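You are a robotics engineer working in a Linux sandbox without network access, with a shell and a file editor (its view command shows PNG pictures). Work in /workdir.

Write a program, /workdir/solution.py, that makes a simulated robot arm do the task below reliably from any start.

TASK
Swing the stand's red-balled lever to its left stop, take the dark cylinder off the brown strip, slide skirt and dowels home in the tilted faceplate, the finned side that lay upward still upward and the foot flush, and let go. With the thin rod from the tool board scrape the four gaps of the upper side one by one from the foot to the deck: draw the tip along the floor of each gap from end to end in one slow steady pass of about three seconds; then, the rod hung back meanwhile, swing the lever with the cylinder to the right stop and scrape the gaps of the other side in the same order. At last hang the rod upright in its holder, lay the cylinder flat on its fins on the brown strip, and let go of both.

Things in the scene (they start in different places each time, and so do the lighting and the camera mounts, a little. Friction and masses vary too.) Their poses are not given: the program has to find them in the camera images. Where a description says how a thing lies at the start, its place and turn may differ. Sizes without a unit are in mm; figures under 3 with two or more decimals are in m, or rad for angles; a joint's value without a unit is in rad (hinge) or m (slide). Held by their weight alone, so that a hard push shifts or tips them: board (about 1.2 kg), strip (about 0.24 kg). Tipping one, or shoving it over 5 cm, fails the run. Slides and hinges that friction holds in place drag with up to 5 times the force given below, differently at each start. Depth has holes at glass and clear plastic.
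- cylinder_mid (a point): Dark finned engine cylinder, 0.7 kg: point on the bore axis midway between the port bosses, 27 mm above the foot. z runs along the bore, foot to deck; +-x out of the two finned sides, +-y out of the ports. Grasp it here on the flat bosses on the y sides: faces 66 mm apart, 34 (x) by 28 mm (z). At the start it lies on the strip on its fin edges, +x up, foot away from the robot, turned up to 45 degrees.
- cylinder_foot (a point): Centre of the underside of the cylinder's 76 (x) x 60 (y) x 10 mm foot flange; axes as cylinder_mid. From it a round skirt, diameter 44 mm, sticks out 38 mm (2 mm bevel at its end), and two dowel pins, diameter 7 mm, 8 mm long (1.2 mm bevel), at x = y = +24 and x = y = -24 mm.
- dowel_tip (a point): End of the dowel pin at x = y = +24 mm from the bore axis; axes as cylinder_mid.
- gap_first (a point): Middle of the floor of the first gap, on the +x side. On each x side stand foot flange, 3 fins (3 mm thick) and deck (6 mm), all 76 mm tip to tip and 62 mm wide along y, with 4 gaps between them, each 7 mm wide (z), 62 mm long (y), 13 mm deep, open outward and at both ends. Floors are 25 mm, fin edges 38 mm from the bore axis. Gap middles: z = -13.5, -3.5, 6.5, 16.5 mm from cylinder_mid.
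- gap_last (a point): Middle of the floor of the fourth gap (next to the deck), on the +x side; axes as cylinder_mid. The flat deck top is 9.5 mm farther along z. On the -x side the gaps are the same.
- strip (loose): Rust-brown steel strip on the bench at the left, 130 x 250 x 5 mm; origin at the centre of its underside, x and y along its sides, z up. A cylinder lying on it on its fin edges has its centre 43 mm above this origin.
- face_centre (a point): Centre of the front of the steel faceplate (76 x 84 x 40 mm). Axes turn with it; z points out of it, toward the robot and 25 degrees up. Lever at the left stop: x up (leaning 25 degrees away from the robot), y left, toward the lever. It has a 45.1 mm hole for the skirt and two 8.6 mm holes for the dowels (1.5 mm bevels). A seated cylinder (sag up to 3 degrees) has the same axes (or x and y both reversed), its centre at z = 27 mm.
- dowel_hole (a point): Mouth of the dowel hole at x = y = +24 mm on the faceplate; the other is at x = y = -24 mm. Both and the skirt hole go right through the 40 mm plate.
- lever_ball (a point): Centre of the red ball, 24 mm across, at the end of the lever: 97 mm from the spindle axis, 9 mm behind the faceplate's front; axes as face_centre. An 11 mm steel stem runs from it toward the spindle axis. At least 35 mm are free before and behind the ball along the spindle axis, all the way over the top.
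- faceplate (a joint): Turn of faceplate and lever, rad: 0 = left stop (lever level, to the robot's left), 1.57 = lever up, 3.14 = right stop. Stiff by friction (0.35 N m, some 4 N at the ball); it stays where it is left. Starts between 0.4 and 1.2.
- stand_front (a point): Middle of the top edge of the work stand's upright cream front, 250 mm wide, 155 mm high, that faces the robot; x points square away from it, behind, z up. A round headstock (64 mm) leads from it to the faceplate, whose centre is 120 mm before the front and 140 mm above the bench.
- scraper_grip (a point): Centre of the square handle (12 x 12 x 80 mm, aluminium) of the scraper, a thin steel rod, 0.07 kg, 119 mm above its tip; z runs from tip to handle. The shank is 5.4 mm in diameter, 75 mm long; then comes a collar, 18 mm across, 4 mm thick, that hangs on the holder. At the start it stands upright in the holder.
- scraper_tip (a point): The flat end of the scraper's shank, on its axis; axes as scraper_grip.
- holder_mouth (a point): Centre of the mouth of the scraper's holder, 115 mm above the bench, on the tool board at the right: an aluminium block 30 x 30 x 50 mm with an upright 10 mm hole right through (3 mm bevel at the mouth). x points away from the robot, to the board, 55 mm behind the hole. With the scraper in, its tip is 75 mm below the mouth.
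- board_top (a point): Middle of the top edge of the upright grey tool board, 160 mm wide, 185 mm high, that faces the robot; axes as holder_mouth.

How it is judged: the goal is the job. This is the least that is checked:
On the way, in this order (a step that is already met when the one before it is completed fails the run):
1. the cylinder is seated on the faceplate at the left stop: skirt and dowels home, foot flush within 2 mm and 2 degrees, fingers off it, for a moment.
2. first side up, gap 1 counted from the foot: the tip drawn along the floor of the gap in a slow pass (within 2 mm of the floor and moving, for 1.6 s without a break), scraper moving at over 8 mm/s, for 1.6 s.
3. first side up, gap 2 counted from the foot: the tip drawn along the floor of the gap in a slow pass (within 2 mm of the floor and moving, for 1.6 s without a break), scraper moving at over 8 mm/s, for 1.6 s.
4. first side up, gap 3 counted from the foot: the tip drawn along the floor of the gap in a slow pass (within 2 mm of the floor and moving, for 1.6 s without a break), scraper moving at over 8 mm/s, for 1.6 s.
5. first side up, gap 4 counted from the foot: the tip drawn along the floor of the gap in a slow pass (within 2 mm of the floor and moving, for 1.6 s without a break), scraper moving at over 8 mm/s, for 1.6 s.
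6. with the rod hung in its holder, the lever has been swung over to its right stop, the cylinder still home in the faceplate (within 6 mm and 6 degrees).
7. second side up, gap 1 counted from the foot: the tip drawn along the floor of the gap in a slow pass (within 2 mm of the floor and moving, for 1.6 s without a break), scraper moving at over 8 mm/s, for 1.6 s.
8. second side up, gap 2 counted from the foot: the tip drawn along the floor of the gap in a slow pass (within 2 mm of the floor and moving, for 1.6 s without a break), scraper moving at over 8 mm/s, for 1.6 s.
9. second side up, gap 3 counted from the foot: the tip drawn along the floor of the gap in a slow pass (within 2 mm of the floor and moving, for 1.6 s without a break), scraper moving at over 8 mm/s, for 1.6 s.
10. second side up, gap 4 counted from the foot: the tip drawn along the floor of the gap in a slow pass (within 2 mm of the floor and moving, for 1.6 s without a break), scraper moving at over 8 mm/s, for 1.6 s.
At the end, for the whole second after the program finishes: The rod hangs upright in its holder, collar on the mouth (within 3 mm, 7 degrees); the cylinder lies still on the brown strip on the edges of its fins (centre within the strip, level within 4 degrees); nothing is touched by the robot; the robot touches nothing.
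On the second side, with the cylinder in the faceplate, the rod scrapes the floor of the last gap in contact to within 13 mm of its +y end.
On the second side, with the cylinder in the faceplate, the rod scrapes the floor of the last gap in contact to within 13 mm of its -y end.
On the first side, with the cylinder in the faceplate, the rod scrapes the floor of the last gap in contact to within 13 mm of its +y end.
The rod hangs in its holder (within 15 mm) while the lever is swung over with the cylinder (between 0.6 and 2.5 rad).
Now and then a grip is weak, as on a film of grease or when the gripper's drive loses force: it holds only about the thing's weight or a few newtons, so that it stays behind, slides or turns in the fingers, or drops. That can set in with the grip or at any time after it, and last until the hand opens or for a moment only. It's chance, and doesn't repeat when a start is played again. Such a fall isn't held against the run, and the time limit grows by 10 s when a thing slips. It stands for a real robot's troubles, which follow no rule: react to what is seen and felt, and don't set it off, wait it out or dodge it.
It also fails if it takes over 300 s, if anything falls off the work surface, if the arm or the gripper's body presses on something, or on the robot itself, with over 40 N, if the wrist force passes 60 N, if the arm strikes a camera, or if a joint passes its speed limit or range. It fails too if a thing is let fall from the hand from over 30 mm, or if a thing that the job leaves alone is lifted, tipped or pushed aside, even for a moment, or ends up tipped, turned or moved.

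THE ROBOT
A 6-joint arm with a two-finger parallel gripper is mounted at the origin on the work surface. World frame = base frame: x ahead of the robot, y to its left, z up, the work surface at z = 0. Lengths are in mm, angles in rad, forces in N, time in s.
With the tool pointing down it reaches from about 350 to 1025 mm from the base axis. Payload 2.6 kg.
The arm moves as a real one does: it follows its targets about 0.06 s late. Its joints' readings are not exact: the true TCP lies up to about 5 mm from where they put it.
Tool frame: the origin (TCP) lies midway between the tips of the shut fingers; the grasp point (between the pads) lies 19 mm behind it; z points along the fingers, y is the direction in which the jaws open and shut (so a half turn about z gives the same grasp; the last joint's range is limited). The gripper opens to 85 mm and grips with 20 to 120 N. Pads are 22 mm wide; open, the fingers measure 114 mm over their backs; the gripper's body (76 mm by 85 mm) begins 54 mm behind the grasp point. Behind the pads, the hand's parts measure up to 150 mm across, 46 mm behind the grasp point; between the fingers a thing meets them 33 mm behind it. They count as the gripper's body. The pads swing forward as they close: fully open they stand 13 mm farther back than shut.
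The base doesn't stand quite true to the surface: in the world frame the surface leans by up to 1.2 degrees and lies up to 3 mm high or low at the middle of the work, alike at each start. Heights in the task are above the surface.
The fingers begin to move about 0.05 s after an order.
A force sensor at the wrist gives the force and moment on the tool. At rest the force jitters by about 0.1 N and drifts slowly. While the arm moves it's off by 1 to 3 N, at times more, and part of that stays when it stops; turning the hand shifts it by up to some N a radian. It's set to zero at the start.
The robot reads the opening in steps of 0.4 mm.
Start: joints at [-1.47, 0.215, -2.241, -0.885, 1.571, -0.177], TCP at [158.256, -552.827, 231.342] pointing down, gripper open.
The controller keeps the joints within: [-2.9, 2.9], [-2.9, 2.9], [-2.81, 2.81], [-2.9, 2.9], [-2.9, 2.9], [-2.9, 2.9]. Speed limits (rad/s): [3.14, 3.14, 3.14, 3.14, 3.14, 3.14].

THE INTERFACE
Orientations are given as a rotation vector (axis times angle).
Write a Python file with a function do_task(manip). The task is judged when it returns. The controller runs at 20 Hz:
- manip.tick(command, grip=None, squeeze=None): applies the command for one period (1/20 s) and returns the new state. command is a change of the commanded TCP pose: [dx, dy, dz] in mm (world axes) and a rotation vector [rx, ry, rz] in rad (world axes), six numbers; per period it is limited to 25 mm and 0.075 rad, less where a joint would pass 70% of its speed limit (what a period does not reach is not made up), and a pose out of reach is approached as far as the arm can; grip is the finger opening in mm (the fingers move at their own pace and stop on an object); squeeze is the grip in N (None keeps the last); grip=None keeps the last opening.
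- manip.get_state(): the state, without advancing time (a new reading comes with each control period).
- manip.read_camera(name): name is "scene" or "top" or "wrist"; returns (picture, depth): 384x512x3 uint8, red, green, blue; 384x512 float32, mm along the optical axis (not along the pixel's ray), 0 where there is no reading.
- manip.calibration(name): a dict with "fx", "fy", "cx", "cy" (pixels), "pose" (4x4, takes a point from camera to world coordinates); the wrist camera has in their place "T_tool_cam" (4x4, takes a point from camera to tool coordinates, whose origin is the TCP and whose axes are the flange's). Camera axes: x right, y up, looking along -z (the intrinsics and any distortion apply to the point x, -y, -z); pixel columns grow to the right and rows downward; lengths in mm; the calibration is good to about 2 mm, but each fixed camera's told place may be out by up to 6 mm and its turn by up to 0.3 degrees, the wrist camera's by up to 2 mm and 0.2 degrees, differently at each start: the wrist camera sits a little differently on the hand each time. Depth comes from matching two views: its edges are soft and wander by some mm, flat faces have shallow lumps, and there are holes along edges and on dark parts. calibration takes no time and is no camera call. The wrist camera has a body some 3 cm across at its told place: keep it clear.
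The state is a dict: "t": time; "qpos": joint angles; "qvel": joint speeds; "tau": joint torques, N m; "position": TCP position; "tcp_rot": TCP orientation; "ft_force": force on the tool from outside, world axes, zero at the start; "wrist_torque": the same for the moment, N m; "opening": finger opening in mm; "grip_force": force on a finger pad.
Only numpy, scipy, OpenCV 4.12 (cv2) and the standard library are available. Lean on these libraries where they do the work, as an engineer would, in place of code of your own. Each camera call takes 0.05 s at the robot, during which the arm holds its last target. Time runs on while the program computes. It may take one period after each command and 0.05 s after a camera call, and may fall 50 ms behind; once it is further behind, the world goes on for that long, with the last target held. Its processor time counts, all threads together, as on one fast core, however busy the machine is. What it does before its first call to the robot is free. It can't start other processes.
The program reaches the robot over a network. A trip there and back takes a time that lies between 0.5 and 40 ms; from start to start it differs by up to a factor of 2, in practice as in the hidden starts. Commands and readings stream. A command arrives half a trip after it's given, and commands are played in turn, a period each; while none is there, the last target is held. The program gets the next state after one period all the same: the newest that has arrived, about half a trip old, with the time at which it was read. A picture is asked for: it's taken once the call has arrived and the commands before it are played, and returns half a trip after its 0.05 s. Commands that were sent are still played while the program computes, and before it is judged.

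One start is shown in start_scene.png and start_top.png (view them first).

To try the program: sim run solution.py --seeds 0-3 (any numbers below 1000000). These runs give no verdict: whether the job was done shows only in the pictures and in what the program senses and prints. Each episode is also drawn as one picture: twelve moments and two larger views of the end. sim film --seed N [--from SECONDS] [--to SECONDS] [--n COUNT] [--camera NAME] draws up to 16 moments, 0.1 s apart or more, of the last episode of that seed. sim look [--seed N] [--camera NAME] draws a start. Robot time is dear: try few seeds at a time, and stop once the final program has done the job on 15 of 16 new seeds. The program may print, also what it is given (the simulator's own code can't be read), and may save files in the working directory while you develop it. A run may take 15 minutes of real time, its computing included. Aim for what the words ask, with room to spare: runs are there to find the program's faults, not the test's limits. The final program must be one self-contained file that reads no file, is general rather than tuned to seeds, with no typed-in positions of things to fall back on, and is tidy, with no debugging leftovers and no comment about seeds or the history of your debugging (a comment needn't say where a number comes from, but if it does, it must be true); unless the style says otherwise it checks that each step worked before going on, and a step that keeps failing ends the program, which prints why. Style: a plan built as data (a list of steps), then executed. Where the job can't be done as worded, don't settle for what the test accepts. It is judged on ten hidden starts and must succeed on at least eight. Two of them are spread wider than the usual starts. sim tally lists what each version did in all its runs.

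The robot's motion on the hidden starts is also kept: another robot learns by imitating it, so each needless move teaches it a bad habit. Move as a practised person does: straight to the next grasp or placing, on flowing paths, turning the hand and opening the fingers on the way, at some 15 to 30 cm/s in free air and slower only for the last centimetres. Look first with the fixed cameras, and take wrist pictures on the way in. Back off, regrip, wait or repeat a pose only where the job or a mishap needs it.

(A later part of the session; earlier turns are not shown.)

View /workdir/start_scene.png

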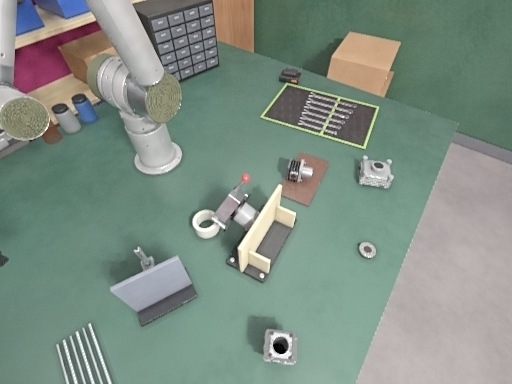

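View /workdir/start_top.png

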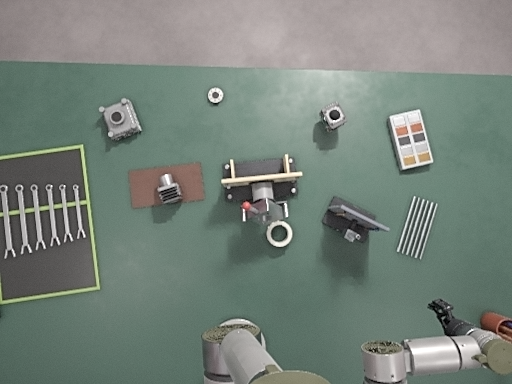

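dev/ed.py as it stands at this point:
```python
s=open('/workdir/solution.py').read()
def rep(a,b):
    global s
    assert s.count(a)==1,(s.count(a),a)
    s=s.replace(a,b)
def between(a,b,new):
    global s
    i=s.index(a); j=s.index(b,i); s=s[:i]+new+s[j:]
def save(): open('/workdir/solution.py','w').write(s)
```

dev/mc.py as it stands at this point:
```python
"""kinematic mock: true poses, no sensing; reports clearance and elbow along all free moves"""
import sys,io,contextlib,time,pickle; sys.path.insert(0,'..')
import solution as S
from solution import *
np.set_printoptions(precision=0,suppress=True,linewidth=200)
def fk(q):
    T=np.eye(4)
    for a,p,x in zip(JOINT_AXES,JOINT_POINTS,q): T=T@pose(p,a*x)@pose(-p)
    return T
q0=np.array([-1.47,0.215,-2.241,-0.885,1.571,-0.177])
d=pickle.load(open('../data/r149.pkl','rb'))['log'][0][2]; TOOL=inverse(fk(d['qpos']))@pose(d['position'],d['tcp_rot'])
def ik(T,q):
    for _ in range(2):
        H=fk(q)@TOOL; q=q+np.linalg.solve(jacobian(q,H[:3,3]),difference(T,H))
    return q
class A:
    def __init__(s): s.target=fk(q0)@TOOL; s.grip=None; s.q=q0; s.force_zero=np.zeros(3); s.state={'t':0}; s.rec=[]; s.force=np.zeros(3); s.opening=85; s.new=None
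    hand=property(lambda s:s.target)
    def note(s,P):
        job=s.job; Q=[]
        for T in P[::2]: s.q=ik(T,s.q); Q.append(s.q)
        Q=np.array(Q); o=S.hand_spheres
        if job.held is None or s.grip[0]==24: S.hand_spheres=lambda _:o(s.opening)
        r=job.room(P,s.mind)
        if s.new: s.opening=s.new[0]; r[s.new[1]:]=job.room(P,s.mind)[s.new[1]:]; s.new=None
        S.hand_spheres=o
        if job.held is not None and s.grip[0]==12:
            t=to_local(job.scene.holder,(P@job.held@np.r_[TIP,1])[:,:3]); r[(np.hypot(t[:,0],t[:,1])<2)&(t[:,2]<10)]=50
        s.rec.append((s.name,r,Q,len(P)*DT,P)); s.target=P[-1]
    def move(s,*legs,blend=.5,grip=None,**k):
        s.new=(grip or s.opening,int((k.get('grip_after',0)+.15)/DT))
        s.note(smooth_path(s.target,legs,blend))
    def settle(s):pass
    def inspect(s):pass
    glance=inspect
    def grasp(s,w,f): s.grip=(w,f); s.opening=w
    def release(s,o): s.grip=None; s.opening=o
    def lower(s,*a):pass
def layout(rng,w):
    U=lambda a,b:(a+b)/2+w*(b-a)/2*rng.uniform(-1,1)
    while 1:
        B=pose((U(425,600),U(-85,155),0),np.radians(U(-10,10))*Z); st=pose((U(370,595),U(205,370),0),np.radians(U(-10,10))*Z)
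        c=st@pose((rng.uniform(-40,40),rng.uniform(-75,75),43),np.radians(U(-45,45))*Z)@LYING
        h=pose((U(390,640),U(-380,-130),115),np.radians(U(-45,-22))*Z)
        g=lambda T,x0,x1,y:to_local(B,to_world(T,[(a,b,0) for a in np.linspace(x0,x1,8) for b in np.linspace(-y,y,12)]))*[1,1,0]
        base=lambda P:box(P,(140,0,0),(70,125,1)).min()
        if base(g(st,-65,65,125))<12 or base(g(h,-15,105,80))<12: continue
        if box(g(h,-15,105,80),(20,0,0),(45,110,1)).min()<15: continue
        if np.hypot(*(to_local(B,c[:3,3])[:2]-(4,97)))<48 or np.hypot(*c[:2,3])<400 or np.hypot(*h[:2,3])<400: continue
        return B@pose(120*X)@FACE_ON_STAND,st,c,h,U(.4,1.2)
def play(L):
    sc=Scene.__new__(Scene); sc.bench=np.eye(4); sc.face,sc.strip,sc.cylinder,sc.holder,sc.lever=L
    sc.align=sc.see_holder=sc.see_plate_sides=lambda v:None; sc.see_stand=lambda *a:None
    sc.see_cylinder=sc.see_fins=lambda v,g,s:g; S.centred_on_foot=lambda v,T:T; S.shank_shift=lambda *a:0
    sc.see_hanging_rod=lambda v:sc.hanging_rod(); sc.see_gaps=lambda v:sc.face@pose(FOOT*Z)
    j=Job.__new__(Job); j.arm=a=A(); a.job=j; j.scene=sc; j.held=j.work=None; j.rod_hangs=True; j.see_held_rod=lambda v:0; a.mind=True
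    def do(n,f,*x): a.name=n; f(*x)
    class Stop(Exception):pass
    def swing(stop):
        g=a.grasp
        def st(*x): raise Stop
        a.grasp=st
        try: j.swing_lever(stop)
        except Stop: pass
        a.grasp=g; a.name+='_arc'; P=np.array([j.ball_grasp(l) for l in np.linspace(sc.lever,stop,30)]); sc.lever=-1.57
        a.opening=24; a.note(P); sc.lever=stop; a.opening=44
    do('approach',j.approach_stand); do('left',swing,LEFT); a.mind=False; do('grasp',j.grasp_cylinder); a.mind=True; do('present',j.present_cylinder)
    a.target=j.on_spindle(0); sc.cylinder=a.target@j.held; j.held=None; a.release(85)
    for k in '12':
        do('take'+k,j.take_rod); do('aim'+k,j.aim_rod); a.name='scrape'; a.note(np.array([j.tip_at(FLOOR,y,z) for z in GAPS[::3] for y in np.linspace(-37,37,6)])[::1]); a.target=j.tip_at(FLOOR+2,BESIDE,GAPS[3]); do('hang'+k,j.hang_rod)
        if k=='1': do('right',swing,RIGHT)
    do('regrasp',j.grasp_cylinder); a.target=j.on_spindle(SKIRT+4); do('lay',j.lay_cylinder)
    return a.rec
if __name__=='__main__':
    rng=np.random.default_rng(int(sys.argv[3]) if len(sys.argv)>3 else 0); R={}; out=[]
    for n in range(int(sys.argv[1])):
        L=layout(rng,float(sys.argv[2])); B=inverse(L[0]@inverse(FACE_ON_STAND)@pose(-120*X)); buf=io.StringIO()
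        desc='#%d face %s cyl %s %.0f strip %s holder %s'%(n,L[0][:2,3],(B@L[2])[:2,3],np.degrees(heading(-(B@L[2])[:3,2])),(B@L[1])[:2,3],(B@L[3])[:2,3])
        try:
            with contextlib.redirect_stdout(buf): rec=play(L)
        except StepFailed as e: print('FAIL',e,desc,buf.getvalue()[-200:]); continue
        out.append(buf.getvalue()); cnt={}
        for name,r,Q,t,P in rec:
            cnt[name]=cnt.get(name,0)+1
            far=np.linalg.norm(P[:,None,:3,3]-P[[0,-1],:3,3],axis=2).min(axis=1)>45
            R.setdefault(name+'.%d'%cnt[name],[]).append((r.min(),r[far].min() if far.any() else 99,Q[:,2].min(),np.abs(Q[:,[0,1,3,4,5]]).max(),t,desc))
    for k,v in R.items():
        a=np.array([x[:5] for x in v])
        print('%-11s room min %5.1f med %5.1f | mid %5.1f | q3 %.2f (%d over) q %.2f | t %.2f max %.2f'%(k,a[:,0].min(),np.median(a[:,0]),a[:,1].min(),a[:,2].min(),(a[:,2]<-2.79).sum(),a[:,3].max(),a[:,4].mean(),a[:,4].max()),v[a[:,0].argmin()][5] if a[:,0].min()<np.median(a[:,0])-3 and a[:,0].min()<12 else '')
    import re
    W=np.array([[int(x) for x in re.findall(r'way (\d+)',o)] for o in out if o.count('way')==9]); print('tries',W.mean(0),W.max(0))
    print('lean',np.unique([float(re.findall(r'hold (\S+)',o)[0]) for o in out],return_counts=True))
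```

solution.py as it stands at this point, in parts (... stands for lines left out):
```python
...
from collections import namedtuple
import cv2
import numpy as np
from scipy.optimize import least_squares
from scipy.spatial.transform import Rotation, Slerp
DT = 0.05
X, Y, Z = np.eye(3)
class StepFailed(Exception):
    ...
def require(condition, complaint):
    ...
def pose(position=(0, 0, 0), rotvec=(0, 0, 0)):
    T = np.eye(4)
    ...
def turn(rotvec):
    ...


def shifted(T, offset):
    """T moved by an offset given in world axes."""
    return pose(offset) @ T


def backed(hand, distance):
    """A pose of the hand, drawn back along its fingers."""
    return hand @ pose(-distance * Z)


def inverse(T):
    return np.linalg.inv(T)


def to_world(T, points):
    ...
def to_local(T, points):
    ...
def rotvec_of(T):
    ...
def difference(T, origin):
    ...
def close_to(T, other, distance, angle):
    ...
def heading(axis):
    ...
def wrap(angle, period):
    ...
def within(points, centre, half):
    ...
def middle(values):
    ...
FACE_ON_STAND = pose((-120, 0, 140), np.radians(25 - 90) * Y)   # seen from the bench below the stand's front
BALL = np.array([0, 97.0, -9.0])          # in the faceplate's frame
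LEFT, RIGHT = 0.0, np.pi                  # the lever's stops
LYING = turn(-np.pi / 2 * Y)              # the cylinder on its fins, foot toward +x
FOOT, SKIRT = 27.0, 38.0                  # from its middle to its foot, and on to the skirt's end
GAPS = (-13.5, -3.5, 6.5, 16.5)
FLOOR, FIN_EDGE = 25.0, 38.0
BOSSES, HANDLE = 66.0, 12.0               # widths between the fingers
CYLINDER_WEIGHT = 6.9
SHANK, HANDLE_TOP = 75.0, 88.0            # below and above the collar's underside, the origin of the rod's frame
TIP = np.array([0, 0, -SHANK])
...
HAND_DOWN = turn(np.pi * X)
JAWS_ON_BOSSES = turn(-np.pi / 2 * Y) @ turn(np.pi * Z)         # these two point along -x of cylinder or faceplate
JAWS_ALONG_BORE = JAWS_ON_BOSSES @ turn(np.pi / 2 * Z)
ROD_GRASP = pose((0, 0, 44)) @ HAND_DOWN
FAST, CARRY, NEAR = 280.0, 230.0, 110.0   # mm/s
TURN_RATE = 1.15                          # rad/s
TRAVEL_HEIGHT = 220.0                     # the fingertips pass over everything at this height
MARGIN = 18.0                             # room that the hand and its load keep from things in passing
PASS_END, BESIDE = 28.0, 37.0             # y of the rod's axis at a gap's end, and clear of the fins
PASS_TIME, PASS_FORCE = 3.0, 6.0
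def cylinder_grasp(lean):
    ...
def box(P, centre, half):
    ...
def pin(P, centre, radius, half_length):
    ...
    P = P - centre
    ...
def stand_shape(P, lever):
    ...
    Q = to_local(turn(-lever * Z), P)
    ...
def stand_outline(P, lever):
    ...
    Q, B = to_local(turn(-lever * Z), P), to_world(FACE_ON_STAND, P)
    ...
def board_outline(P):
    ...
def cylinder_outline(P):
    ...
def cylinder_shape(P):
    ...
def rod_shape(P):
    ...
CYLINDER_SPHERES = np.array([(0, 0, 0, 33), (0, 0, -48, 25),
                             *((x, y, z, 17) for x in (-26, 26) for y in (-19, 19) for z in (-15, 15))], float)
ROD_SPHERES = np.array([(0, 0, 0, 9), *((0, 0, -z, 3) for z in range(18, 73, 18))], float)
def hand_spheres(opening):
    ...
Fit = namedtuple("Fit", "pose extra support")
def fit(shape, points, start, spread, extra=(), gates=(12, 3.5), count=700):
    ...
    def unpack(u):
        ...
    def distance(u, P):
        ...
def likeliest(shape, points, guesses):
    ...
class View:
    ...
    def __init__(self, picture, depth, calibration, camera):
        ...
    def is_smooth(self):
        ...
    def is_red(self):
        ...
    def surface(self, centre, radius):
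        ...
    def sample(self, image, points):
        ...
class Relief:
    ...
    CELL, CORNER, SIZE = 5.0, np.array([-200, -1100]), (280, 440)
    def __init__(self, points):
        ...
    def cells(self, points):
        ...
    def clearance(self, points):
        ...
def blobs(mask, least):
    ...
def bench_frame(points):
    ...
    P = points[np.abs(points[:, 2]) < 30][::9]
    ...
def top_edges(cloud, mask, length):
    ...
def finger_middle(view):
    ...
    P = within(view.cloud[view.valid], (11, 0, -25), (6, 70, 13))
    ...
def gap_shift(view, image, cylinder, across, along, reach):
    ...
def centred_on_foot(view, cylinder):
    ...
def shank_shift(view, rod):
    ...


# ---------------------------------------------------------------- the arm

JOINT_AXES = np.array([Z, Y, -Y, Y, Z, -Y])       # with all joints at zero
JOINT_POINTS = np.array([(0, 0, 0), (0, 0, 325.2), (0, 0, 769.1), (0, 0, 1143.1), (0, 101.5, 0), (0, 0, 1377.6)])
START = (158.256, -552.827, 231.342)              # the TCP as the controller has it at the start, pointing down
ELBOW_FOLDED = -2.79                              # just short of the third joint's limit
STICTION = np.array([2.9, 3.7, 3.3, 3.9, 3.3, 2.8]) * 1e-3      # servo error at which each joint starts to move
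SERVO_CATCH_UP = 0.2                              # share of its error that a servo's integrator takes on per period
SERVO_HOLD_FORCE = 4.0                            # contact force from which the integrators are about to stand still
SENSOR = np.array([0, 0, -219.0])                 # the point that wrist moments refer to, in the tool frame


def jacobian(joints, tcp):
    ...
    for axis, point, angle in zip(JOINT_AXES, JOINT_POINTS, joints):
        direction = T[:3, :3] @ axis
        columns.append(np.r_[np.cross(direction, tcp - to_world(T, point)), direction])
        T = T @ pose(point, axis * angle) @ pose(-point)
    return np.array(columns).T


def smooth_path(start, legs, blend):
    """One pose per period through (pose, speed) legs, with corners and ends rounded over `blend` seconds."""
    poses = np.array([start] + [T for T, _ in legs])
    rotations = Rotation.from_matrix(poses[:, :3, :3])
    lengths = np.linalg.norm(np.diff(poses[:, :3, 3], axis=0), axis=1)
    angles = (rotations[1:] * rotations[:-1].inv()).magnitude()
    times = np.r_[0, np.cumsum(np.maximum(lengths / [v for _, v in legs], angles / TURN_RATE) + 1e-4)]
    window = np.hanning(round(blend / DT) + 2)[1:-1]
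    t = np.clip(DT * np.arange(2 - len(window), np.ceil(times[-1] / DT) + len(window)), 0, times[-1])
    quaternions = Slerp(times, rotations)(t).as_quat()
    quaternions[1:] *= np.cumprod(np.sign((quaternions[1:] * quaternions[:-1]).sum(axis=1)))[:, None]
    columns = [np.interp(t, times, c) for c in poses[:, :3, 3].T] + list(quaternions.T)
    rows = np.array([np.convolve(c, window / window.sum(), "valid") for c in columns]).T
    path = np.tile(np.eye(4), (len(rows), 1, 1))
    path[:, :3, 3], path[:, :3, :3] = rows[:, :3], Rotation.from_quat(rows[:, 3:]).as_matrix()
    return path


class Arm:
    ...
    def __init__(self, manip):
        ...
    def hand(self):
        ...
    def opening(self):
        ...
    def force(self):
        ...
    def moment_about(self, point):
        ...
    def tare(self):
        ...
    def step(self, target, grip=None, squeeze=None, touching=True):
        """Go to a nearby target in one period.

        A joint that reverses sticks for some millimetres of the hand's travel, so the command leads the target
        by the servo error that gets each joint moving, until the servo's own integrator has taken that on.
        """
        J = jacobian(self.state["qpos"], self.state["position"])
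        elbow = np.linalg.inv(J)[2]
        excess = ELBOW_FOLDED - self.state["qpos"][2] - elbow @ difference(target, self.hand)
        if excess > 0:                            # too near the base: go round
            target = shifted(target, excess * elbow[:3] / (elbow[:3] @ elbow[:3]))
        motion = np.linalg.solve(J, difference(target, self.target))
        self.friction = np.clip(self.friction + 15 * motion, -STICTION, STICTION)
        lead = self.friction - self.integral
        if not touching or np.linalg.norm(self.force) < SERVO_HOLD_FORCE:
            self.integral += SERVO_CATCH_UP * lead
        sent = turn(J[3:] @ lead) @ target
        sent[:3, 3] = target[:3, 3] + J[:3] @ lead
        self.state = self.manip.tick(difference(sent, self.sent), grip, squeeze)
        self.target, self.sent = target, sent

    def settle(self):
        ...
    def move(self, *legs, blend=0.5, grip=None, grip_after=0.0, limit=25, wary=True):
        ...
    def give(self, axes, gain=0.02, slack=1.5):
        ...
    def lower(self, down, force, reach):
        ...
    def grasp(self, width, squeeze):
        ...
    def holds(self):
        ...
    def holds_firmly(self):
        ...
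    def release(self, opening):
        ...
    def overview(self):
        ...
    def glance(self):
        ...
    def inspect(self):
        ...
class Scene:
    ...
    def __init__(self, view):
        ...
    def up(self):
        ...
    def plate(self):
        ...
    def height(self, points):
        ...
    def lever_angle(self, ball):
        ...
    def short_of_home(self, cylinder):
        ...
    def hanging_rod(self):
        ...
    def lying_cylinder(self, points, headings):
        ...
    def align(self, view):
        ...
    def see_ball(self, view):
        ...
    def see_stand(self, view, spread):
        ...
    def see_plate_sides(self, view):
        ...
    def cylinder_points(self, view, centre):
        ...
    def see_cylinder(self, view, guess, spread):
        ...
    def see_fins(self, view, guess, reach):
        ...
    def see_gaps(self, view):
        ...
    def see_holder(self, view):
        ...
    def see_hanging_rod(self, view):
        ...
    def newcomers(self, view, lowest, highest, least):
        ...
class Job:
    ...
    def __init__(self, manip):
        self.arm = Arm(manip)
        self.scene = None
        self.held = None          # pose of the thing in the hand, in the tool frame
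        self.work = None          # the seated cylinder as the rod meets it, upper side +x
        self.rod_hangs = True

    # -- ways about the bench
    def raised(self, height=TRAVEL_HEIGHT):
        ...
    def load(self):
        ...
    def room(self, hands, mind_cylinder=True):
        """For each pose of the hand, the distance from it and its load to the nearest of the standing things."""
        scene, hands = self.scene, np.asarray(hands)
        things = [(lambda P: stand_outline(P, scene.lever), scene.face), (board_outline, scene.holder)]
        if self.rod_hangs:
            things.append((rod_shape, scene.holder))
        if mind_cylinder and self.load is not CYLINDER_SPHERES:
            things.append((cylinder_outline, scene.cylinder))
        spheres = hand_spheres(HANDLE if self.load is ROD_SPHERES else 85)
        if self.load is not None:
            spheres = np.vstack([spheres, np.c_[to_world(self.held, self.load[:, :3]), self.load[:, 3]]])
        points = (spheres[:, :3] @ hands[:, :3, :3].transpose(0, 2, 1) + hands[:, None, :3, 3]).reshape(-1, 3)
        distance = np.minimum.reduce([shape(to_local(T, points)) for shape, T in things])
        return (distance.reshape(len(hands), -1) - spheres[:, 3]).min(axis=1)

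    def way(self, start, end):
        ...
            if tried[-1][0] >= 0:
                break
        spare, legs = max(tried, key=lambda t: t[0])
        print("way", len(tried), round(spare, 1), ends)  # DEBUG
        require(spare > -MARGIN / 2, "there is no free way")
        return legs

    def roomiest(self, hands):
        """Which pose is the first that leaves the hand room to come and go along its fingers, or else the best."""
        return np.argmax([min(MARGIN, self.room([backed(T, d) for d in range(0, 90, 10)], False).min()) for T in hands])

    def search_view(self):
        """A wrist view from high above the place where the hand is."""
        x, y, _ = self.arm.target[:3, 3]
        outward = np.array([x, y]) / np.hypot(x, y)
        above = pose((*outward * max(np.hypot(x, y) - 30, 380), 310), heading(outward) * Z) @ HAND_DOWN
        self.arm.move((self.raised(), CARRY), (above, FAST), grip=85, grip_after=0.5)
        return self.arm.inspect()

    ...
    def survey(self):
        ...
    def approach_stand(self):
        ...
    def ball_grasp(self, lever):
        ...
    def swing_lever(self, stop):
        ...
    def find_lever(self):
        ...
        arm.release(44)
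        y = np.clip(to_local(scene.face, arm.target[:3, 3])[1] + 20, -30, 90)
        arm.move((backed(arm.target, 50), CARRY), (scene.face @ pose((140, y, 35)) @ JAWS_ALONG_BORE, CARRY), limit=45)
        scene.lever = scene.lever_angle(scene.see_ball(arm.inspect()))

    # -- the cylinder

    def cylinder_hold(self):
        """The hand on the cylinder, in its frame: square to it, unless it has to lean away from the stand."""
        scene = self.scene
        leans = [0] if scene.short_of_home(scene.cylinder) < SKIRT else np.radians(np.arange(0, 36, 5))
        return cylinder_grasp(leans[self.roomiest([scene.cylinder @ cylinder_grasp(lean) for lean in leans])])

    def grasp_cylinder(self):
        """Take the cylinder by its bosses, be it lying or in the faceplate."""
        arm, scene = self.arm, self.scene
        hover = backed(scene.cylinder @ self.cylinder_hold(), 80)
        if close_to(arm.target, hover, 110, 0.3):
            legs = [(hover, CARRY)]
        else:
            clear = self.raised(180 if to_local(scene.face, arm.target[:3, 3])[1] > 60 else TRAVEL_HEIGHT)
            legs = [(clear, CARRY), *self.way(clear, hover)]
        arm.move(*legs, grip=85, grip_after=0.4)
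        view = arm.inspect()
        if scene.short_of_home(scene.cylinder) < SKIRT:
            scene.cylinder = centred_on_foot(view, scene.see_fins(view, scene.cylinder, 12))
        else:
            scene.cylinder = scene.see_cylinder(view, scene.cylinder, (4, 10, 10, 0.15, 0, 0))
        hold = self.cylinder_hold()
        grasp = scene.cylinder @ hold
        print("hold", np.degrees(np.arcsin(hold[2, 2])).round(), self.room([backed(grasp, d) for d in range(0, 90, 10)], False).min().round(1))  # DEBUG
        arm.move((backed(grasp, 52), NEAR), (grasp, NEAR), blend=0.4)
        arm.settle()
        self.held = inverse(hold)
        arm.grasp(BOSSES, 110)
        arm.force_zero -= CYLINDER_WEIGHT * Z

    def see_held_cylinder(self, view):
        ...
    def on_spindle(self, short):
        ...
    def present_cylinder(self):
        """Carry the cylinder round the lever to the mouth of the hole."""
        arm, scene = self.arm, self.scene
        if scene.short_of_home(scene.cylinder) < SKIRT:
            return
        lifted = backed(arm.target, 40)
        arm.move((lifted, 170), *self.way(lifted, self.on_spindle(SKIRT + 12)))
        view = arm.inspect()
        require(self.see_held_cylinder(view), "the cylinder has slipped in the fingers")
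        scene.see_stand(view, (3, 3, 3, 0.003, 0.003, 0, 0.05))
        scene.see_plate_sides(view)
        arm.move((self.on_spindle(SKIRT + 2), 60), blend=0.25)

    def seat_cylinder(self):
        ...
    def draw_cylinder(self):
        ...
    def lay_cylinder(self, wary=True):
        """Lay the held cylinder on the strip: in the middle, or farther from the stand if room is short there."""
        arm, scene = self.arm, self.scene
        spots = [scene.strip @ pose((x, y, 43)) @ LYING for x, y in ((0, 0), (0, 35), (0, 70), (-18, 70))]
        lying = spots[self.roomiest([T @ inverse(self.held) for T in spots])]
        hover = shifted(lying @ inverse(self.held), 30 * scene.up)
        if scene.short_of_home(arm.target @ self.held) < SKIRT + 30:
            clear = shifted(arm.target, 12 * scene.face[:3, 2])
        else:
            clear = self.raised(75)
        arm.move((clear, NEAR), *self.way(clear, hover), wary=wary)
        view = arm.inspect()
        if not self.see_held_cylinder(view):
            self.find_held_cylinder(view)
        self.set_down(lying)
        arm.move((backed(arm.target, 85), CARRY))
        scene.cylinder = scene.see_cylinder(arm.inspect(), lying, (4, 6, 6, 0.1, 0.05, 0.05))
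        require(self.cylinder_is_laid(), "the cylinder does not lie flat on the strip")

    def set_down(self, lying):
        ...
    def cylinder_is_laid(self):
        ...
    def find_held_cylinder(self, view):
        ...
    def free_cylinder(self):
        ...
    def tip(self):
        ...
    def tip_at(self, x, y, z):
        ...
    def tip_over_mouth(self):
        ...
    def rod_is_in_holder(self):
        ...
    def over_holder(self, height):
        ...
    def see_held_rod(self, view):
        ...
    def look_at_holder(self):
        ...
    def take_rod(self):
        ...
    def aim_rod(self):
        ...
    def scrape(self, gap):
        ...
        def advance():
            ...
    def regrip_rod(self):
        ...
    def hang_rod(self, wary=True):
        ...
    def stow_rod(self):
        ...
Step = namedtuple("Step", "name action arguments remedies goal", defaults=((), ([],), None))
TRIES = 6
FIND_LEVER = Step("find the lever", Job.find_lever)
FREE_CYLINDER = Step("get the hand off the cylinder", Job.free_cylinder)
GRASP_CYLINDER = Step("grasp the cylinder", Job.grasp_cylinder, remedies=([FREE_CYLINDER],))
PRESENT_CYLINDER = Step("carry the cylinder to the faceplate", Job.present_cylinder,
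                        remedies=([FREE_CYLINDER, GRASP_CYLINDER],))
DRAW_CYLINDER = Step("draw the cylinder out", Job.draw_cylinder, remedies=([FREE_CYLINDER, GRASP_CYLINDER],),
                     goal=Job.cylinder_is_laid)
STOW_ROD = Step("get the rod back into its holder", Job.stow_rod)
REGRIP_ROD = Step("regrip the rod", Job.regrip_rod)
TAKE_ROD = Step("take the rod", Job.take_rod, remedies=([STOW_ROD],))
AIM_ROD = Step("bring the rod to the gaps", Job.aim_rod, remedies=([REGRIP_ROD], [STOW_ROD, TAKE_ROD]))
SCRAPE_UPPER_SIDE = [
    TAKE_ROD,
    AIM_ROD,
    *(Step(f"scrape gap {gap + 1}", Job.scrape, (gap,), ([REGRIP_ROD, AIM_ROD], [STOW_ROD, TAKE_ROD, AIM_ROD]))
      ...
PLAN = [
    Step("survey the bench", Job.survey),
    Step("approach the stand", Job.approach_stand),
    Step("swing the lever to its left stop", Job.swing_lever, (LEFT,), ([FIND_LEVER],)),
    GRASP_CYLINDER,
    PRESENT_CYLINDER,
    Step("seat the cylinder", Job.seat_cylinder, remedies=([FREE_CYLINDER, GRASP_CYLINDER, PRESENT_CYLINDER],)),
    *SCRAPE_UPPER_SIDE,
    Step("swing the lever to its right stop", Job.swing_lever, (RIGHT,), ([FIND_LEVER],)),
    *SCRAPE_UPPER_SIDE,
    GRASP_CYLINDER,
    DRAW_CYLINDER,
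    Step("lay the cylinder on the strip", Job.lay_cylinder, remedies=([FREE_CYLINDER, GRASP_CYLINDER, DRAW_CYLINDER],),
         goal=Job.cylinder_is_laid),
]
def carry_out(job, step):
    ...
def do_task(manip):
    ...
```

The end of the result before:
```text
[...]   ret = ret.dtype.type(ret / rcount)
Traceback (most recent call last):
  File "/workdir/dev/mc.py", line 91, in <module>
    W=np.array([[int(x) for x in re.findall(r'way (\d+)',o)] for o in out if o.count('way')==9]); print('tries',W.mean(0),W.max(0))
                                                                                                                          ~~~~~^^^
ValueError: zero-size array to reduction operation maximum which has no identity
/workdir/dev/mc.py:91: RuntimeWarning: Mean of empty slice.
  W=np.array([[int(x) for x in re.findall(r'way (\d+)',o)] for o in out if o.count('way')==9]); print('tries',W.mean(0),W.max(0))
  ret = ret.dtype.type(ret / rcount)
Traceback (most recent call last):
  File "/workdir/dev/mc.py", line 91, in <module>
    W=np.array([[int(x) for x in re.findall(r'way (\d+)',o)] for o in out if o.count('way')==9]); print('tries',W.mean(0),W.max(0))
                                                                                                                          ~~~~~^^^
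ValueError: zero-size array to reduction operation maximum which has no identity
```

```bash
cd /workdir/dev && python3 - <<'E'
import mc, numpy as np
np.set_printoptions(precision=2,suppress=True); print(mc.TOOL)
E
python3 - <<'E'
from ed import *
rep('''def backed(hand, distance):
    """A pose of the hand, drawn back along its fingers."""
    return hand @ pose(-distance * Z)
''','''def backed(hand, distance, slant=0.0):
    """A pose of the hand, drawn back along its fingers, or at a slant to them away from the camera's side."""
    return hand @ pose(-distance * (np.cos(slant) * Z + np.sin(slant) * X))
''')
rep('''def smooth_path(''','''def elbow_room(hands):
    """For each pose of the hand, how much nearer to the shoulder the wrist could be folded."""
    wrist = hands[:, :3, 3] - WRIST_TO_TCP * hands[:, :3, 2]
    base = np.arctan2(wrist[:, 1], wrist[:, 0]) - np.arcsin(JOINT_POINTS[4, 1] / np.hypot(wrist[:, 0], wrist[:, 1]))
    across = np.c_[-np.sin(base), np.cos(base), np.zeros(len(base))]
    link = np.cross(hands[:, :3, 2], across)
    link *= (JOINT_POINTS[5, 2] - JOINT_POINTS[3, 2]) / np.linalg.norm(link, axis=1, keepdims=True)
    upper, lower = np.diff(JOINT_POINTS[1:4, 2])
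    folded = abs(upper + lower * np.exp(1j * ELBOW_FOLDED))
    return np.linalg.norm(wrist - link - JOINT_POINTS[4, 1] * across - JOINT_POINTS[1], axis=1) - folded


def smooth_path(''')
rep('''START = (''','''WRIST_TO_TCP = 0.0
START = (''')
rep('''        return (distance.reshape(len(hands), -1) - spheres[:, 3]).min(axis=1)
''','''        return np.minimum((distance.reshape(len(hands), -1) - spheres[:, 3]).min(axis=1), elbow_room(hands) + 10)
''')
between('''    def roomiest(''','''    def search_view''','''    def roomiest(self, approaches, enough):
        """Which (pose, slant) is the first to leave the hand enough room to come and go, or else the best."""
        rooms = []
        for hand, slant in approaches:
            rooms.append(self.room([backed(hand, d, slant) for d in range(0, 90, 16)], mind_cylinder=False).min())
            if rooms[-1] >= enough:
                break
        return np.argmax(rooms)

''')
between('''    def cylinder_hold(''','''    def grasp_cylinder''','''    def cylinder_hold(self):
        """The hand on the cylinder and its slant on the way there: square, unless the stand is in the way."""
        scene = self.scene
        if scene.short_of_home(scene.cylinder) < SKIRT:
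            return cylinder_grasp(0), 0
        holds = [(cylinder_grasp(lean), slant) for lean in np.radians(np.arange(0, 31, 5)) for slant in (0, 0.4, 0.8)]
        return holds[self.roomiest(((scene.cylinder @ hold, slant) for hold, slant in holds), 12)]

''')
rep('''        hover = backed(scene.cylinder @ self.cylinder_hold(), 80)
''','''        hold, slant = self.cylinder_hold()
        hover = backed(scene.cylinder @ hold, 80, slant)
''')
rep("        hold = self.cylinder_hold()\n","        hold, self.slant = self.cylinder_hold()\n")
rep('''np.degrees(np.arcsin(hold[2, 2])).round(), self.room([backed(grasp, d) for''','''np.degrees(np.arcsin(hold[2, 2])).round(), self.slant, self.room([backed(grasp, d, self.slant) for''')
rep("(backed(grasp, 52), NEAR)","(backed(grasp, 52, self.slant), NEAR)")
rep("lifted = backed(arm.target, 40)","lifted = backed(arm.target, 40, self.slant)")
rep("self.roomiest([T @ inverse(self.held) for T in spots])","self.roomiest(((T @ inverse(self.held), 0) for T in spots), MARGIN)")
rep('''        self.rod_hangs = True

    # -- ways''','''        self.slant = 0.0          # of the hand's way to the cylinder, which is also its way back
        self.rod_hangs = True

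    # -- ways''')
save()
E
```

```text
[[   0.     -1.      0.      0.05]
 [  -0.     -0.     -1.   -136.59]
 [   1.      0.     -0.   1377.56]
 [   0.      0.      0.      1.  ]]
```

```bash
cd /workdir/dev && sed -i 's/^WRIST_TO_TCP = 0.0/WRIST_TO_TCP = 238.1/' ../solution.py && python3 - <<'E'
s=open('mc.py').read()
s=s.replace("j.rod_hangs=True;","j.rod_hangs=True; j.slant=0;").replace("o.count('way')==9","o.count('way')==10-1 or 1")
s=s.replace("""    print('lean'""","""    print('lean'""").replace("""float(re.findall(r'hold (\\S+)',o)[0])""","""' '.join(re.findall(r'hold (\\S+) (\\S+)',o)[0])""")
s=s.replace("""        out.append(buf.getvalue()); cnt={}""","""        out.append(buf.getvalue()); cnt={}
        bad=[(x[0],x[1].min().round(1),x[2][:,2].min().round(2),np.abs(x[2][:,3]).max().round(2)) for x in rec if x[2][:,2].min()<-2.79 or x[0] in('grasp','present') and x[1].min()<1 and x[3]>.5]
        if bad: print(desc,re.findall('hold.*',out[-1])[0],*['%s %s %s %s;'%b for b in bad])""").replace("import sys,io","import re,sys,io")
open('mc.py','w').write(s)
import mc,numpy as np
from solution import *
q=mc.q0.copy(); q[2]=-2.79; q[4]=1.3; print(elbow_room(np.array([mc.fk(q)@mc.TOOL,mc.fk(mc.q0)@mc.TOOL])))
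E
for i in 1 2 3 4; do OMP_NUM_THREADS=1 python3 mc.py 100 $([ $i -le 2 ] && echo 1.0 || echo 1.3) $i > m$i.txt 2>&1 & done; wait; for i in 1 2 3 4; do grep -E "^#|FAIL|^grasp|^present|^lay|tries|lean|^ +'|rror" m$i.txt; echo; done
```

```text
[ -0. 203.]
#42 face [508.  53.] cyl [-55.  97.] 37 strip [-95. 166.] holder [ 137. -292.] hold -30.0 0.8 5.4 grasp 4.1 -2.79 3.34; grasp 5.4 -2.79 3.34; present -3.0 -2.77 3.01;
FAIL there is no free way #70 face [456.  27.] cyl [-28. 133.] 43 strip [-70. 180.] holder [  47. -216.] way 14 1.3 [32.  9.]
FAIL there is no free way #84 face [493.  36.] cyl [ 16. 159.] 13 strip [-21. 197.] holder [ -26. -240.] way 1 4.0 [32. 25.]
grasp.1     room min   4.1 med   4.1 | mid  13.7 | q3 -2.79 (1 over) q 3.34 | t 2.14 max 2.85 
grasp.2     room min   5.4 med  82.3 | mid  99.0 | q3 -2.79 (1 over) q 3.34 | t 1.10 max 1.10 #42 face [508.  53.] cyl [-55.  97.] 37 strip [-95. 166.] holder [ 137. -292.]
present.1   room min  -3.0 med   4.0 | mid  -3.0 | q3 -2.77 (0 over) q 3.01 | t 2.01 max 2.70 #42 face [508.  53.] cyl [-55.  97.] 37 strip [-95. 166.] holder [ 137. -292.]
present.2   room min  -5.4 med  -5.4 | mid  99.0 | q3 -2.68 (0 over) q 1.62 | t 0.40 max 0.40 
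lay.1       room min  -3.3 med  -3.3 | mid  10.1 | q3 -2.76 (0 over) q 1.85 | t 1.87 max 2.55 
lay.2       room min  20.5 med 100.6 | mid  99.0 | q3 -2.71 (0 over) q 1.97 | t 0.55 max 0.55 
lay.3       room min   5.5 med   5.5 | mid  99.0 | q3 -2.71 (0 over) q 1.97 | t 0.85 max 0.85 
tries [ 1. 30.  1. 36. 16.  5.  1. 36. 16.  1. 28.] [ 25 126   1  60  25  18   1  60  25   1  74]
lean (array(['-10.0 0', '-15.0 0.8', '-30.0 0.8', '-5.0 0', '0.0 0'], dtype='<U9'), array([ 1,  1,  1,  4, 91]))

#19 face [460. 140.] cyl [-26.  51.] 14 strip [-47. 107.] holder [   3. -509.] hold -30.0 0 0.9 grasp 2.2 -2.81 3.26; grasp 0.9 -2.81 3.26; present -8.1 -2.78 3.08;
grasp.1     room min   2.2 med   4.1 | mid  17.9 | q3 -2.81 (1 over) q 3.26 | t 2.18 max 3.00 
grasp.2     room min   0.9 med  93.8 | mid  99.0 | q3 -2.81 (1 over) q 3.26 | t 1.10 max 1.10 #19 face [460. 140.] cyl [-26.  51.] 14 strip [-47. 107.] holder [   3. -509.]
present.1   room min  -8.1 med   4.0 | mid  -3.0 | q3 -2.78 (0 over) q 3.08 | t 2.03 max 2.80 #19 face [460. 140.] cyl [-26.  51.] 14 strip [-47. 107.] holder [   3. -509.]
present.2   room min  -5.4 med  -5.4 | mid  99.0 | q3 -2.76 (0 over) q 1.68 | t 0.40 max 0.40 
lay.1       room min  -3.3 med  -3.3 | mid  10.1 | q3 -2.69 (0 over) q 1.78 | t 1.86 max 2.65 
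lay.2       room min  19.5 med 105.6 | mid  99.0 | q3 -2.66 (0 over) q 1.89 | t 0.55 max 0.55 
lay.3       room min   5.5 med   5.5 | mid  99.0 | q3 -2.66 (0 over) q 1.89 | t 0.85 max 0.85 
tries [ 1. 29.  1. 36. 18.  6.  1. 36. 18.  1. 27.] [ 25 126   1  60  37  24   1  60  37   1  80]
lean (array(['-10.0 0', '-30.0 0', '-5.0 0', '0.0 0', '0.0 0.8'], dtype='<U7'), array([ 1,  1,  1, 96,  1]))

FAIL there is no free way #13 face [477. 130.] cyl [-101.   77.] 10 strip [-100.   89.] holder [  12. -538.] way 126 -28.2 [32. 15.]
#31 face [546. 180.] cyl [-26. -45.] -45 strip [-57.  16.] holder [-179. -438.] hold -30.0 0 -24.6 grasp -26.5 -2.54 2.22; present -26.1 -2.61 2.22;
FAIL there is no free way #54 face [467.  67.] cyl [ 23. 159.] 5 strip [-16. 123.] holder [-157. -384.] way 1 1.1 [32. 42.]
#60 face [503. 183.] cyl [-68.  -2.] 63 strip [-72.   6.] holder [ 203. -514.] hold -25.0 0 -8.0 grasp -7.8 -2.84 2.49; grasp -8.0 -2.84 2.59; present -8.0 -2.79 2.59;
#69 face [ 612. -101.] cyl [-317.  386.] 35 strip [-280.  444.] holder [-194.  -20.] hold 0.0 0 61.1 present -16.1 -2.66 1.88;
#82 face [572.  89.] cyl [-221.  153.] 29 strip [-203.  138.] holder [ -96. -480.] hold 0.0 0 8.5 grasp 8.5 -2.79 2.14;
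#83 face [466.  19.] cyl [-118.  200.] -18 strip [-110.  247.] holder [  25. -386.] hold 0.0 0 6.7 grasp 4.1 -2.79 1.68; grasp 6.7 -2.8 2.15; present 4.0 -2.8 2.15;
#99 face [580. 130.] cyl [-30.  59.] -11 strip [-11.  92.] holder [  59. -488.] hold -25.0 0 16.0 present -1.4 -2.49 2.22;
grasp.1     room min  -7.8 med   4.1 | mid   2.8 | q3 -2.84 (2 over) q 3.15 | t 2.20 max 3.20 #60 face [503. 183.] cyl [-68.  -2.] 63 strip [-72.   6.] holder [ 203. -514.]
grasp.2     room min -26.5 med  86.8 | mid  99.0 | q3 -2.84 (3 over) q 3.15 | t 1.10 max 1.10 #31 face [546. 180.] cyl [-26. -45.] -45 strip [-57.  16.] holder [-179. -438.]
present.1   room min -26.1 med   4.0 | mid -14.3 | q3 -2.80 (1 over) q 2.92 | t 2.13 max 3.55 #31 face [546. 180.] cyl [-26. -45.] -45 strip [-57.  16.] holder [-179. -438.]
present.2   room min -11.9 med  -5.4 | mid  99.0 | q3 -2.76 (0 over) q 1.71 | t 0.40 max 0.40 #69 face [ 612. -101.] cyl [-317.  386.] 35 strip [-280.  444.] holder [-194.  -20.]
lay.1       room min -18.7 med  -3.3 | mid  -9.8 | q3 -2.75 (0 over) q 1.92 | t 1.96 max 3.55 #69 face [ 612. -101.] cyl [-317.  386.] 35 strip [-280.  444.] holder [-194.  -20.]
lay.2       room min   6.8 med  99.1 | mid  99.0 | q3 -2.75 (0 over) q 2.05 | t 0.55 max 0.55 #31 face [546. 180.] cyl [-26. -45.] -45 strip [-57.  16.] holder [-179. -438.]
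lay.3       room min   5.5 med   5.5 | mid  99.0 | q3 -2.76 (0 over) q 2.05 | t 0.85 max 0.85 
tries [ 2. 32.  1. 34. 16.  6.  1. 34. 16.  1. 29.] [ 38 126   1  64  48  38   1  64  48   1 126]
lean (array(['-10.0 0', '-15.0 0.4', '-25.0 0', '-30.0 0', '-30.0 0.4', '0.0 0'], dtype='<U9'), array([ 1,  1,  2,  2,  1, 91]))

#11 face [576. 169.] cyl [-13.  19.] 39 strip [-45.  33.] holder [ -39. -411.] hold -30.0 0 -19.6 grasp -2.8 -2.52 2.46; grasp -19.6 -2.52 2.46; present -19.6 -2.56 2.45;
#31 face [530. 111.] cyl [-53.  73.] 47 strip [-89.  95.] holder [-171. -416.] hold -30.0 0 -7.1 grasp -7.1 -2.79 2.6; present -7.1 -2.76 2.6;
FAIL there is no free way #68 face [423.  83.] cyl [-118.  122.] 44 strip [-97. 188.] holder [ 222. -347.] way 126 -19.6 [32. 14.]
grasp.1     room min  -2.8 med   4.1 | mid   8.0 | q3 -2.79 (0 over) q 2.58 | t 2.25 max 3.20 #11 face [576. 169.] cyl [-13.  19.] 39 strip [-45.  33.] holder [ -39. -411.]
grasp.2     room min -19.6 med  93.1 | mid  99.0 | q3 -2.79 (0 over) q 2.60 | t 1.10 max 1.10 #11 face [576. 169.] cyl [-13.  19.] 39 strip [-45.  33.] holder [ -39. -411.]
present.1   room min -19.6 med   4.0 | mid -16.7 | q3 -2.78 (0 over) q 2.60 | t 2.09 max 3.30 #11 face [576. 169.] cyl [-13.  19.] 39 strip [-45.  33.] holder [ -39. -411.]
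present.2   room min  -5.4 med  -5.4 | mid  99.0 | q3 -2.61 (0 over) q 1.72 | t 0.40 max 0.40 
lay.1       room min  -3.3 med  -3.3 | mid   9.9 | q3 -2.75 (0 over) q 1.92 | t 1.92 max 2.90 
lay.2       room min  21.4 med 106.1 | mid  99.0 | q3 -2.75 (0 over) q 2.04 | t 0.55 max 0.55 
lay.3       room min   5.5 med   5.5 | mid  99.0 | q3 -2.76 (0 over) q 2.04 | t 0.85 max 0.85 
tries [ 2. 27.  1. 37. 15.  7.  1. 37. 15.  1. 25.] [ 30 104   1  72  38  39   1  72  38   1  78]
lean (array(['-20.0 0.4', '-30.0 0', '-5.0 0', '0.0 0'], dtype='<U9'), array([ 1,  2,  2, 94]))
```

```bash
cd /workdir/dev && cat > t8.py <<'E'
from mc import *
import solution
def get(seed,w,n):
    rng=np.random.default_rng(seed)
    for i in range(n+1): L=layout(rng,w)
    return L
for a in [(3,1.3,13),(4,1.3,68),(1,1.0,70),(1,1.0,84),(3,1.3,54)]:
    L=get(*a); print(a,L[2][:3,3])
    w=Job.way
    def way(s,a,b):
        try: return w(s,a,b)
        except StepFailed:
            P=smooth_path(a,[(b,230)],.5)[::3]; B=inverse(L[0]@inverse(FACE_ON_STAND)@pose(-120*X)); print((B@a)[:3,3],(B@b)[:3,3],'room',s.room(P),'elbow',elbow_room(P)); raise
    Job.way=way
    try: play(L)
    except StepFailed: pass
    Job.way=w
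E
python3 t8.py
```

```text
(3, 1.3, 13) [362. 184.  43.]
way 126 -28.2 [32. 15.]
[ 29. 109. 180.] [-168.   65.   68.] room [ 32.  33.  41.  25.  11.  10.  24.  23. -10. -25. -21.  -5.  10.  15.] elbow [306. 297. 264. 214. 161. 108.  58.  13. -20. -35. -31. -15.  -0.   5.]
(4, 1.3, 68) [333. 228.  43.]
way 126 -19.6 [32. 14.]
[ 29. 109. 180.] [-167.   75.   68.] room [ 32.  33.  39.  34.  23.  17.  21.  32.  35.   1. -25. -38. -37. -24.  -7.   7.  13.  14.] elbow [285. 279. 257. 222. 184. 144. 104.  63.  25.  -9. -35. -48. -47. -34. -17.  -3.   3.   4.]
(1, 1.0, 70) [449. 163.  43.]
way 14 1.3 [32.  9.]
hold -30.0 0.8 0.1
way 126 -10.0 [ 3. -2.]
[-49. 113.  58.] [-59.   0. 173.] room [  3.   5.   4. -17. -33. -30. -13.  -3.] elbow [ 32.  25.   1. -27. -43. -40. -23. -13.]
(1, 1.0, 84) [498. 196.  43.]
way 1 4.0 [32. 25.]
hold -30.0 0.4 -4.5
way 126 -14.3 [4. 4.]
[ -5. 154.  72.] [-59.   0. 173.] room [  4.   6.   0.  -3. -13. -25.  -9.   1.   4.] elbow [83. 76. 52. 25.  7.  1.  9. 19. 22.]
(3, 1.3, 54) [469. 228.  43.]
way 1 1.1 [32. 42.]
hold -30.0 0.8 -2.1
way 126 -16.6 [18.  4.]
[ -7. 157.  58.] [-59.  -0. 173.] room [ 18.  17.  13.   3.  -5. -19. -13.  -1.   4.] elbow [ 82.  74.  48.  16.  -9. -21. -18.  -6.  -0.]
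```

```bash
cd /workdir/dev && python3 - <<'E'
import mc,numpy as np
from solution import *
for lean in (10,20,30):
  q=mc.q0
  for r in range(700,380,-10):
    T=pose((r,0,40),-np.radians(lean)*Y)@HAND_DOWN
    for T2 in smooth_path(mc.fk(q)@mc.TOOL,[(T,300)],.2): q=mc.ik(T2,q)
    if q[3]<-2.85 or q[2]<-2.79:
        P=to_world(mc.fk(np.r_[0,q[1:3],0,0,0]),JOINT_POINTS[3]); print(lean,r,q.round(2),P.round()); break
E
```

```text
10 410 [-0.  1. -3. -3.  2. -0.] [123.   0. 235.]
20 450 [-0.  1. -3. -3.  2. -0.] [133.   0. 186.]
30 510 [-0.  1. -3. -3.  2. -0.] [173.   0. 132.]
```

```bash
cd /workdir/dev && python3 - <<'E'
from ed import *
between('''def elbow_room(''','''def smooth_path(''','''def folding_room(hands):
    """For each pose of the hand, about how far it is from folding the third or the fourth joint to its limit."""
    upper, lower, _, link = np.diff(JOINT_POINTS[[1, 2, 3, 3, 5], 2])
    x, y, z = (hands[:, :3, 3] - WRIST_TO_TCP * hands[:, :3, 2] - JOINT_POINTS[1]).T
    base = np.arctan2(y, x) - np.arcsin(JOINT_POINTS[4, 1] / np.hypot(x, y))
    # Vectors in the arm's plane are complex numbers: outward + i upward.
    fingers = hands[:, 0, 2] * np.cos(base) + hands[:, 1, 2] * np.sin(base) + 1j * hands[:, 2, 2]
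    last = 1j * link * fingers / np.abs(fingers)
    span = x * np.cos(base) + y * np.sin(base) + 1j * z - last
    elbow = np.arccos(np.clip((np.abs(span) ** 2 - upper ** 2 - lower ** 2) / (2 * upper * lower), -1, 1))
    wrist = np.angle(last * (lower + upper * np.exp(1j * elbow)) / span / 1j) + np.pi / 2
    return np.minimum(350 * (ELBOW_FOLDED - elbow), 200 * (WRIST_FOLDED - wrist))


''')
rep("elbow_room(hands) + 10","folding_room(hands) + 10")
rep('''ELBOW_FOLDED = -2.79                              # just short of the third joint's limit''','''ELBOW_FOLDED, WRIST_FOLDED = 2.79, 2.8            # short of the third and the fourth joint's limits''')
rep('''excess = ELBOW_FOLDED - self''','''excess = -ELBOW_FOLDED - self''')
rep("upper, lower, _, link = np.diff(JOINT_POINTS[[1, 2, 3, 3, 5], 2])","upper, lower, link = np.diff(JOINT_POINTS[[1, 2, 3, 5], 2])")
save()
import mc,numpy as np
from solution import *
for q3,q4,q5 in((-2.79,-1,1.3),(-2.4,-2.8,1.7),(-2.4,-3.3,1.5),(-2,.2,1.5)):
    q=mc.q0.copy(); q[1]=.9; q[2:5]=q3,q4,q5; print(folding_room(np.array([mc.fk(q)@mc.TOOL])))
E
for i in 1 2 3 4; do OMP_NUM_THREADS=1 python3 mc.py 100 $([ $i -le 2 ] && echo 1.0 || echo 1.3) $i > m$i.txt 2>&1 & done; wait; for i in 1 2 3 4; do grep -E "^#|FAIL|lean|^ +'|rror" m$i.txt; echo; done
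```

```text
[-0.]
[-0.]
[-100.]
[277.]
#42 face [508.  53.] cyl [-55.  97.] 37 strip [-95. 166.] holder [ 137. -292.] hold -20.0 0 -0.3 grasp 4.1 -2.8 2.49; grasp -0.3 -2.8 2.57; present -0.3 -2.78 2.57;
#70 face [456.  27.] cyl [-28. 133.] 43 strip [-70. 180.] holder [  47. -216.] hold -10.0 0.8 -10.6 grasp -10.6 -2.85 2.41; grasp -10.4 -2.85 2.41; present -10.5 -2.78 2.25;
#84 face [493.  36.] cyl [ 16. 159.] 13 strip [-21. 197.] holder [ -26. -240.] hold -25.0 0.4 -7.3 grasp -7.5 -2.7 2.75; present -6.8 -2.81 2.64;
lean (array(['-10.0 0', '-10.0 0.8', '-15.0 0.8', '-20.0 0', '-25.0 0.4', '-5.0 0', '0.0 0'], dtype='<U9'), array([ 1,  1,  1,  1,  1,  4, 91]))

#19 face [460. 140.] cyl [-26.  51.] 14 strip [-47. 107.] holder [   3. -509.] hold -20.0 0 -6.0 grasp -3.7 -2.83 2.7; grasp -6.0 -2.83 2.72; present -9.3 -2.84 2.71;
lean (array(['-10.0 0', '-20.0 0', '-5.0 0', '0.0 0', '0.0 0.8'], dtype='<U7'), array([ 1,  1,  1, 96,  1]))

#31 face [546. 180.] cyl [-26. -45.] -45 strip [-57.  16.] holder [-179. -438.] hold -30.0 0 -24.6 grasp -26.5 -2.54 2.22; present -26.1 -2.61 2.22;
FAIL there is no free way #54 face [467.  67.] cyl [ 23. 159.] 5 strip [-16. 123.] holder [-157. -384.] way 1 3.1 [32.  8.]
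#60 face [503. 183.] cyl [-68.  -2.] 63 strip [-72.   6.] holder [ 203. -514.] hold -25.0 0 -8.0 grasp -7.5 -2.84 2.49; grasp -8.0 -2.84 2.59; present -8.0 -2.79 2.59;
#69 face [ 612. -101.] cyl [-317.  386.] 35 strip [-280.  444.] holder [-194.  -20.] hold 0.0 0 58.7 present -16.1 -2.66 1.88;
#82 face [572.  89.] cyl [-221.  153.] 29 strip [-203.  138.] holder [ -96. -480.] hold 0.0 0 8.6 grasp 8.5 -2.79 2.14;
#83 face [466.  19.] cyl [-118.  200.] -18 strip [-110.  247.] holder [  25. -386.] hold 0.0 0 6.8 grasp 4.1 -2.79 1.68; grasp 6.7 -2.8 2.15; present 4.0 -2.8 2.15;
#99 face [580. 130.] cyl [-30.  59.] -11 strip [-11.  92.] holder [  59. -488.] hold -25.0 0 16.0 present -1.4 -2.49 2.22;
lean (array(['-10.0 0', '-15.0 0.4', '-15.0 0.8', '-25.0 0', '-30.0 0', '0.0 0'], dtype='<U9'), array([ 1,  1,  1,  2,  2, 92]))

#11 face [576. 169.] cyl [-13.  19.] 39 strip [-45.  33.] holder [ -39. -411.] hold -30.0 0 -19.6 grasp -2.8 -2.52 2.46; grasp -19.6 -2.52 2.46; present -19.6 -2.56 2.45;
#31 face [530. 111.] cyl [-53.  73.] 47 strip [-89.  95.] holder [-171. -416.] hold -30.0 0 -7.1 grasp -7.1 -2.79 2.6; present -7.1 -2.76 2.6;
#68 face [423.  83.] cyl [-118.  122.] 44 strip [-97. 188.] holder [ 222. -347.] hold 0.0 0 7.3 grasp 4.1 -2.79 1.67; grasp 7.3 -2.8 2.14; present 4.0 -2.79 2.14;
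lean (array(['-20.0 0.4', '-30.0 0', '-5.0 0', '0.0 0'], dtype='<U9'), array([ 1,  2,  2, 95]))
```

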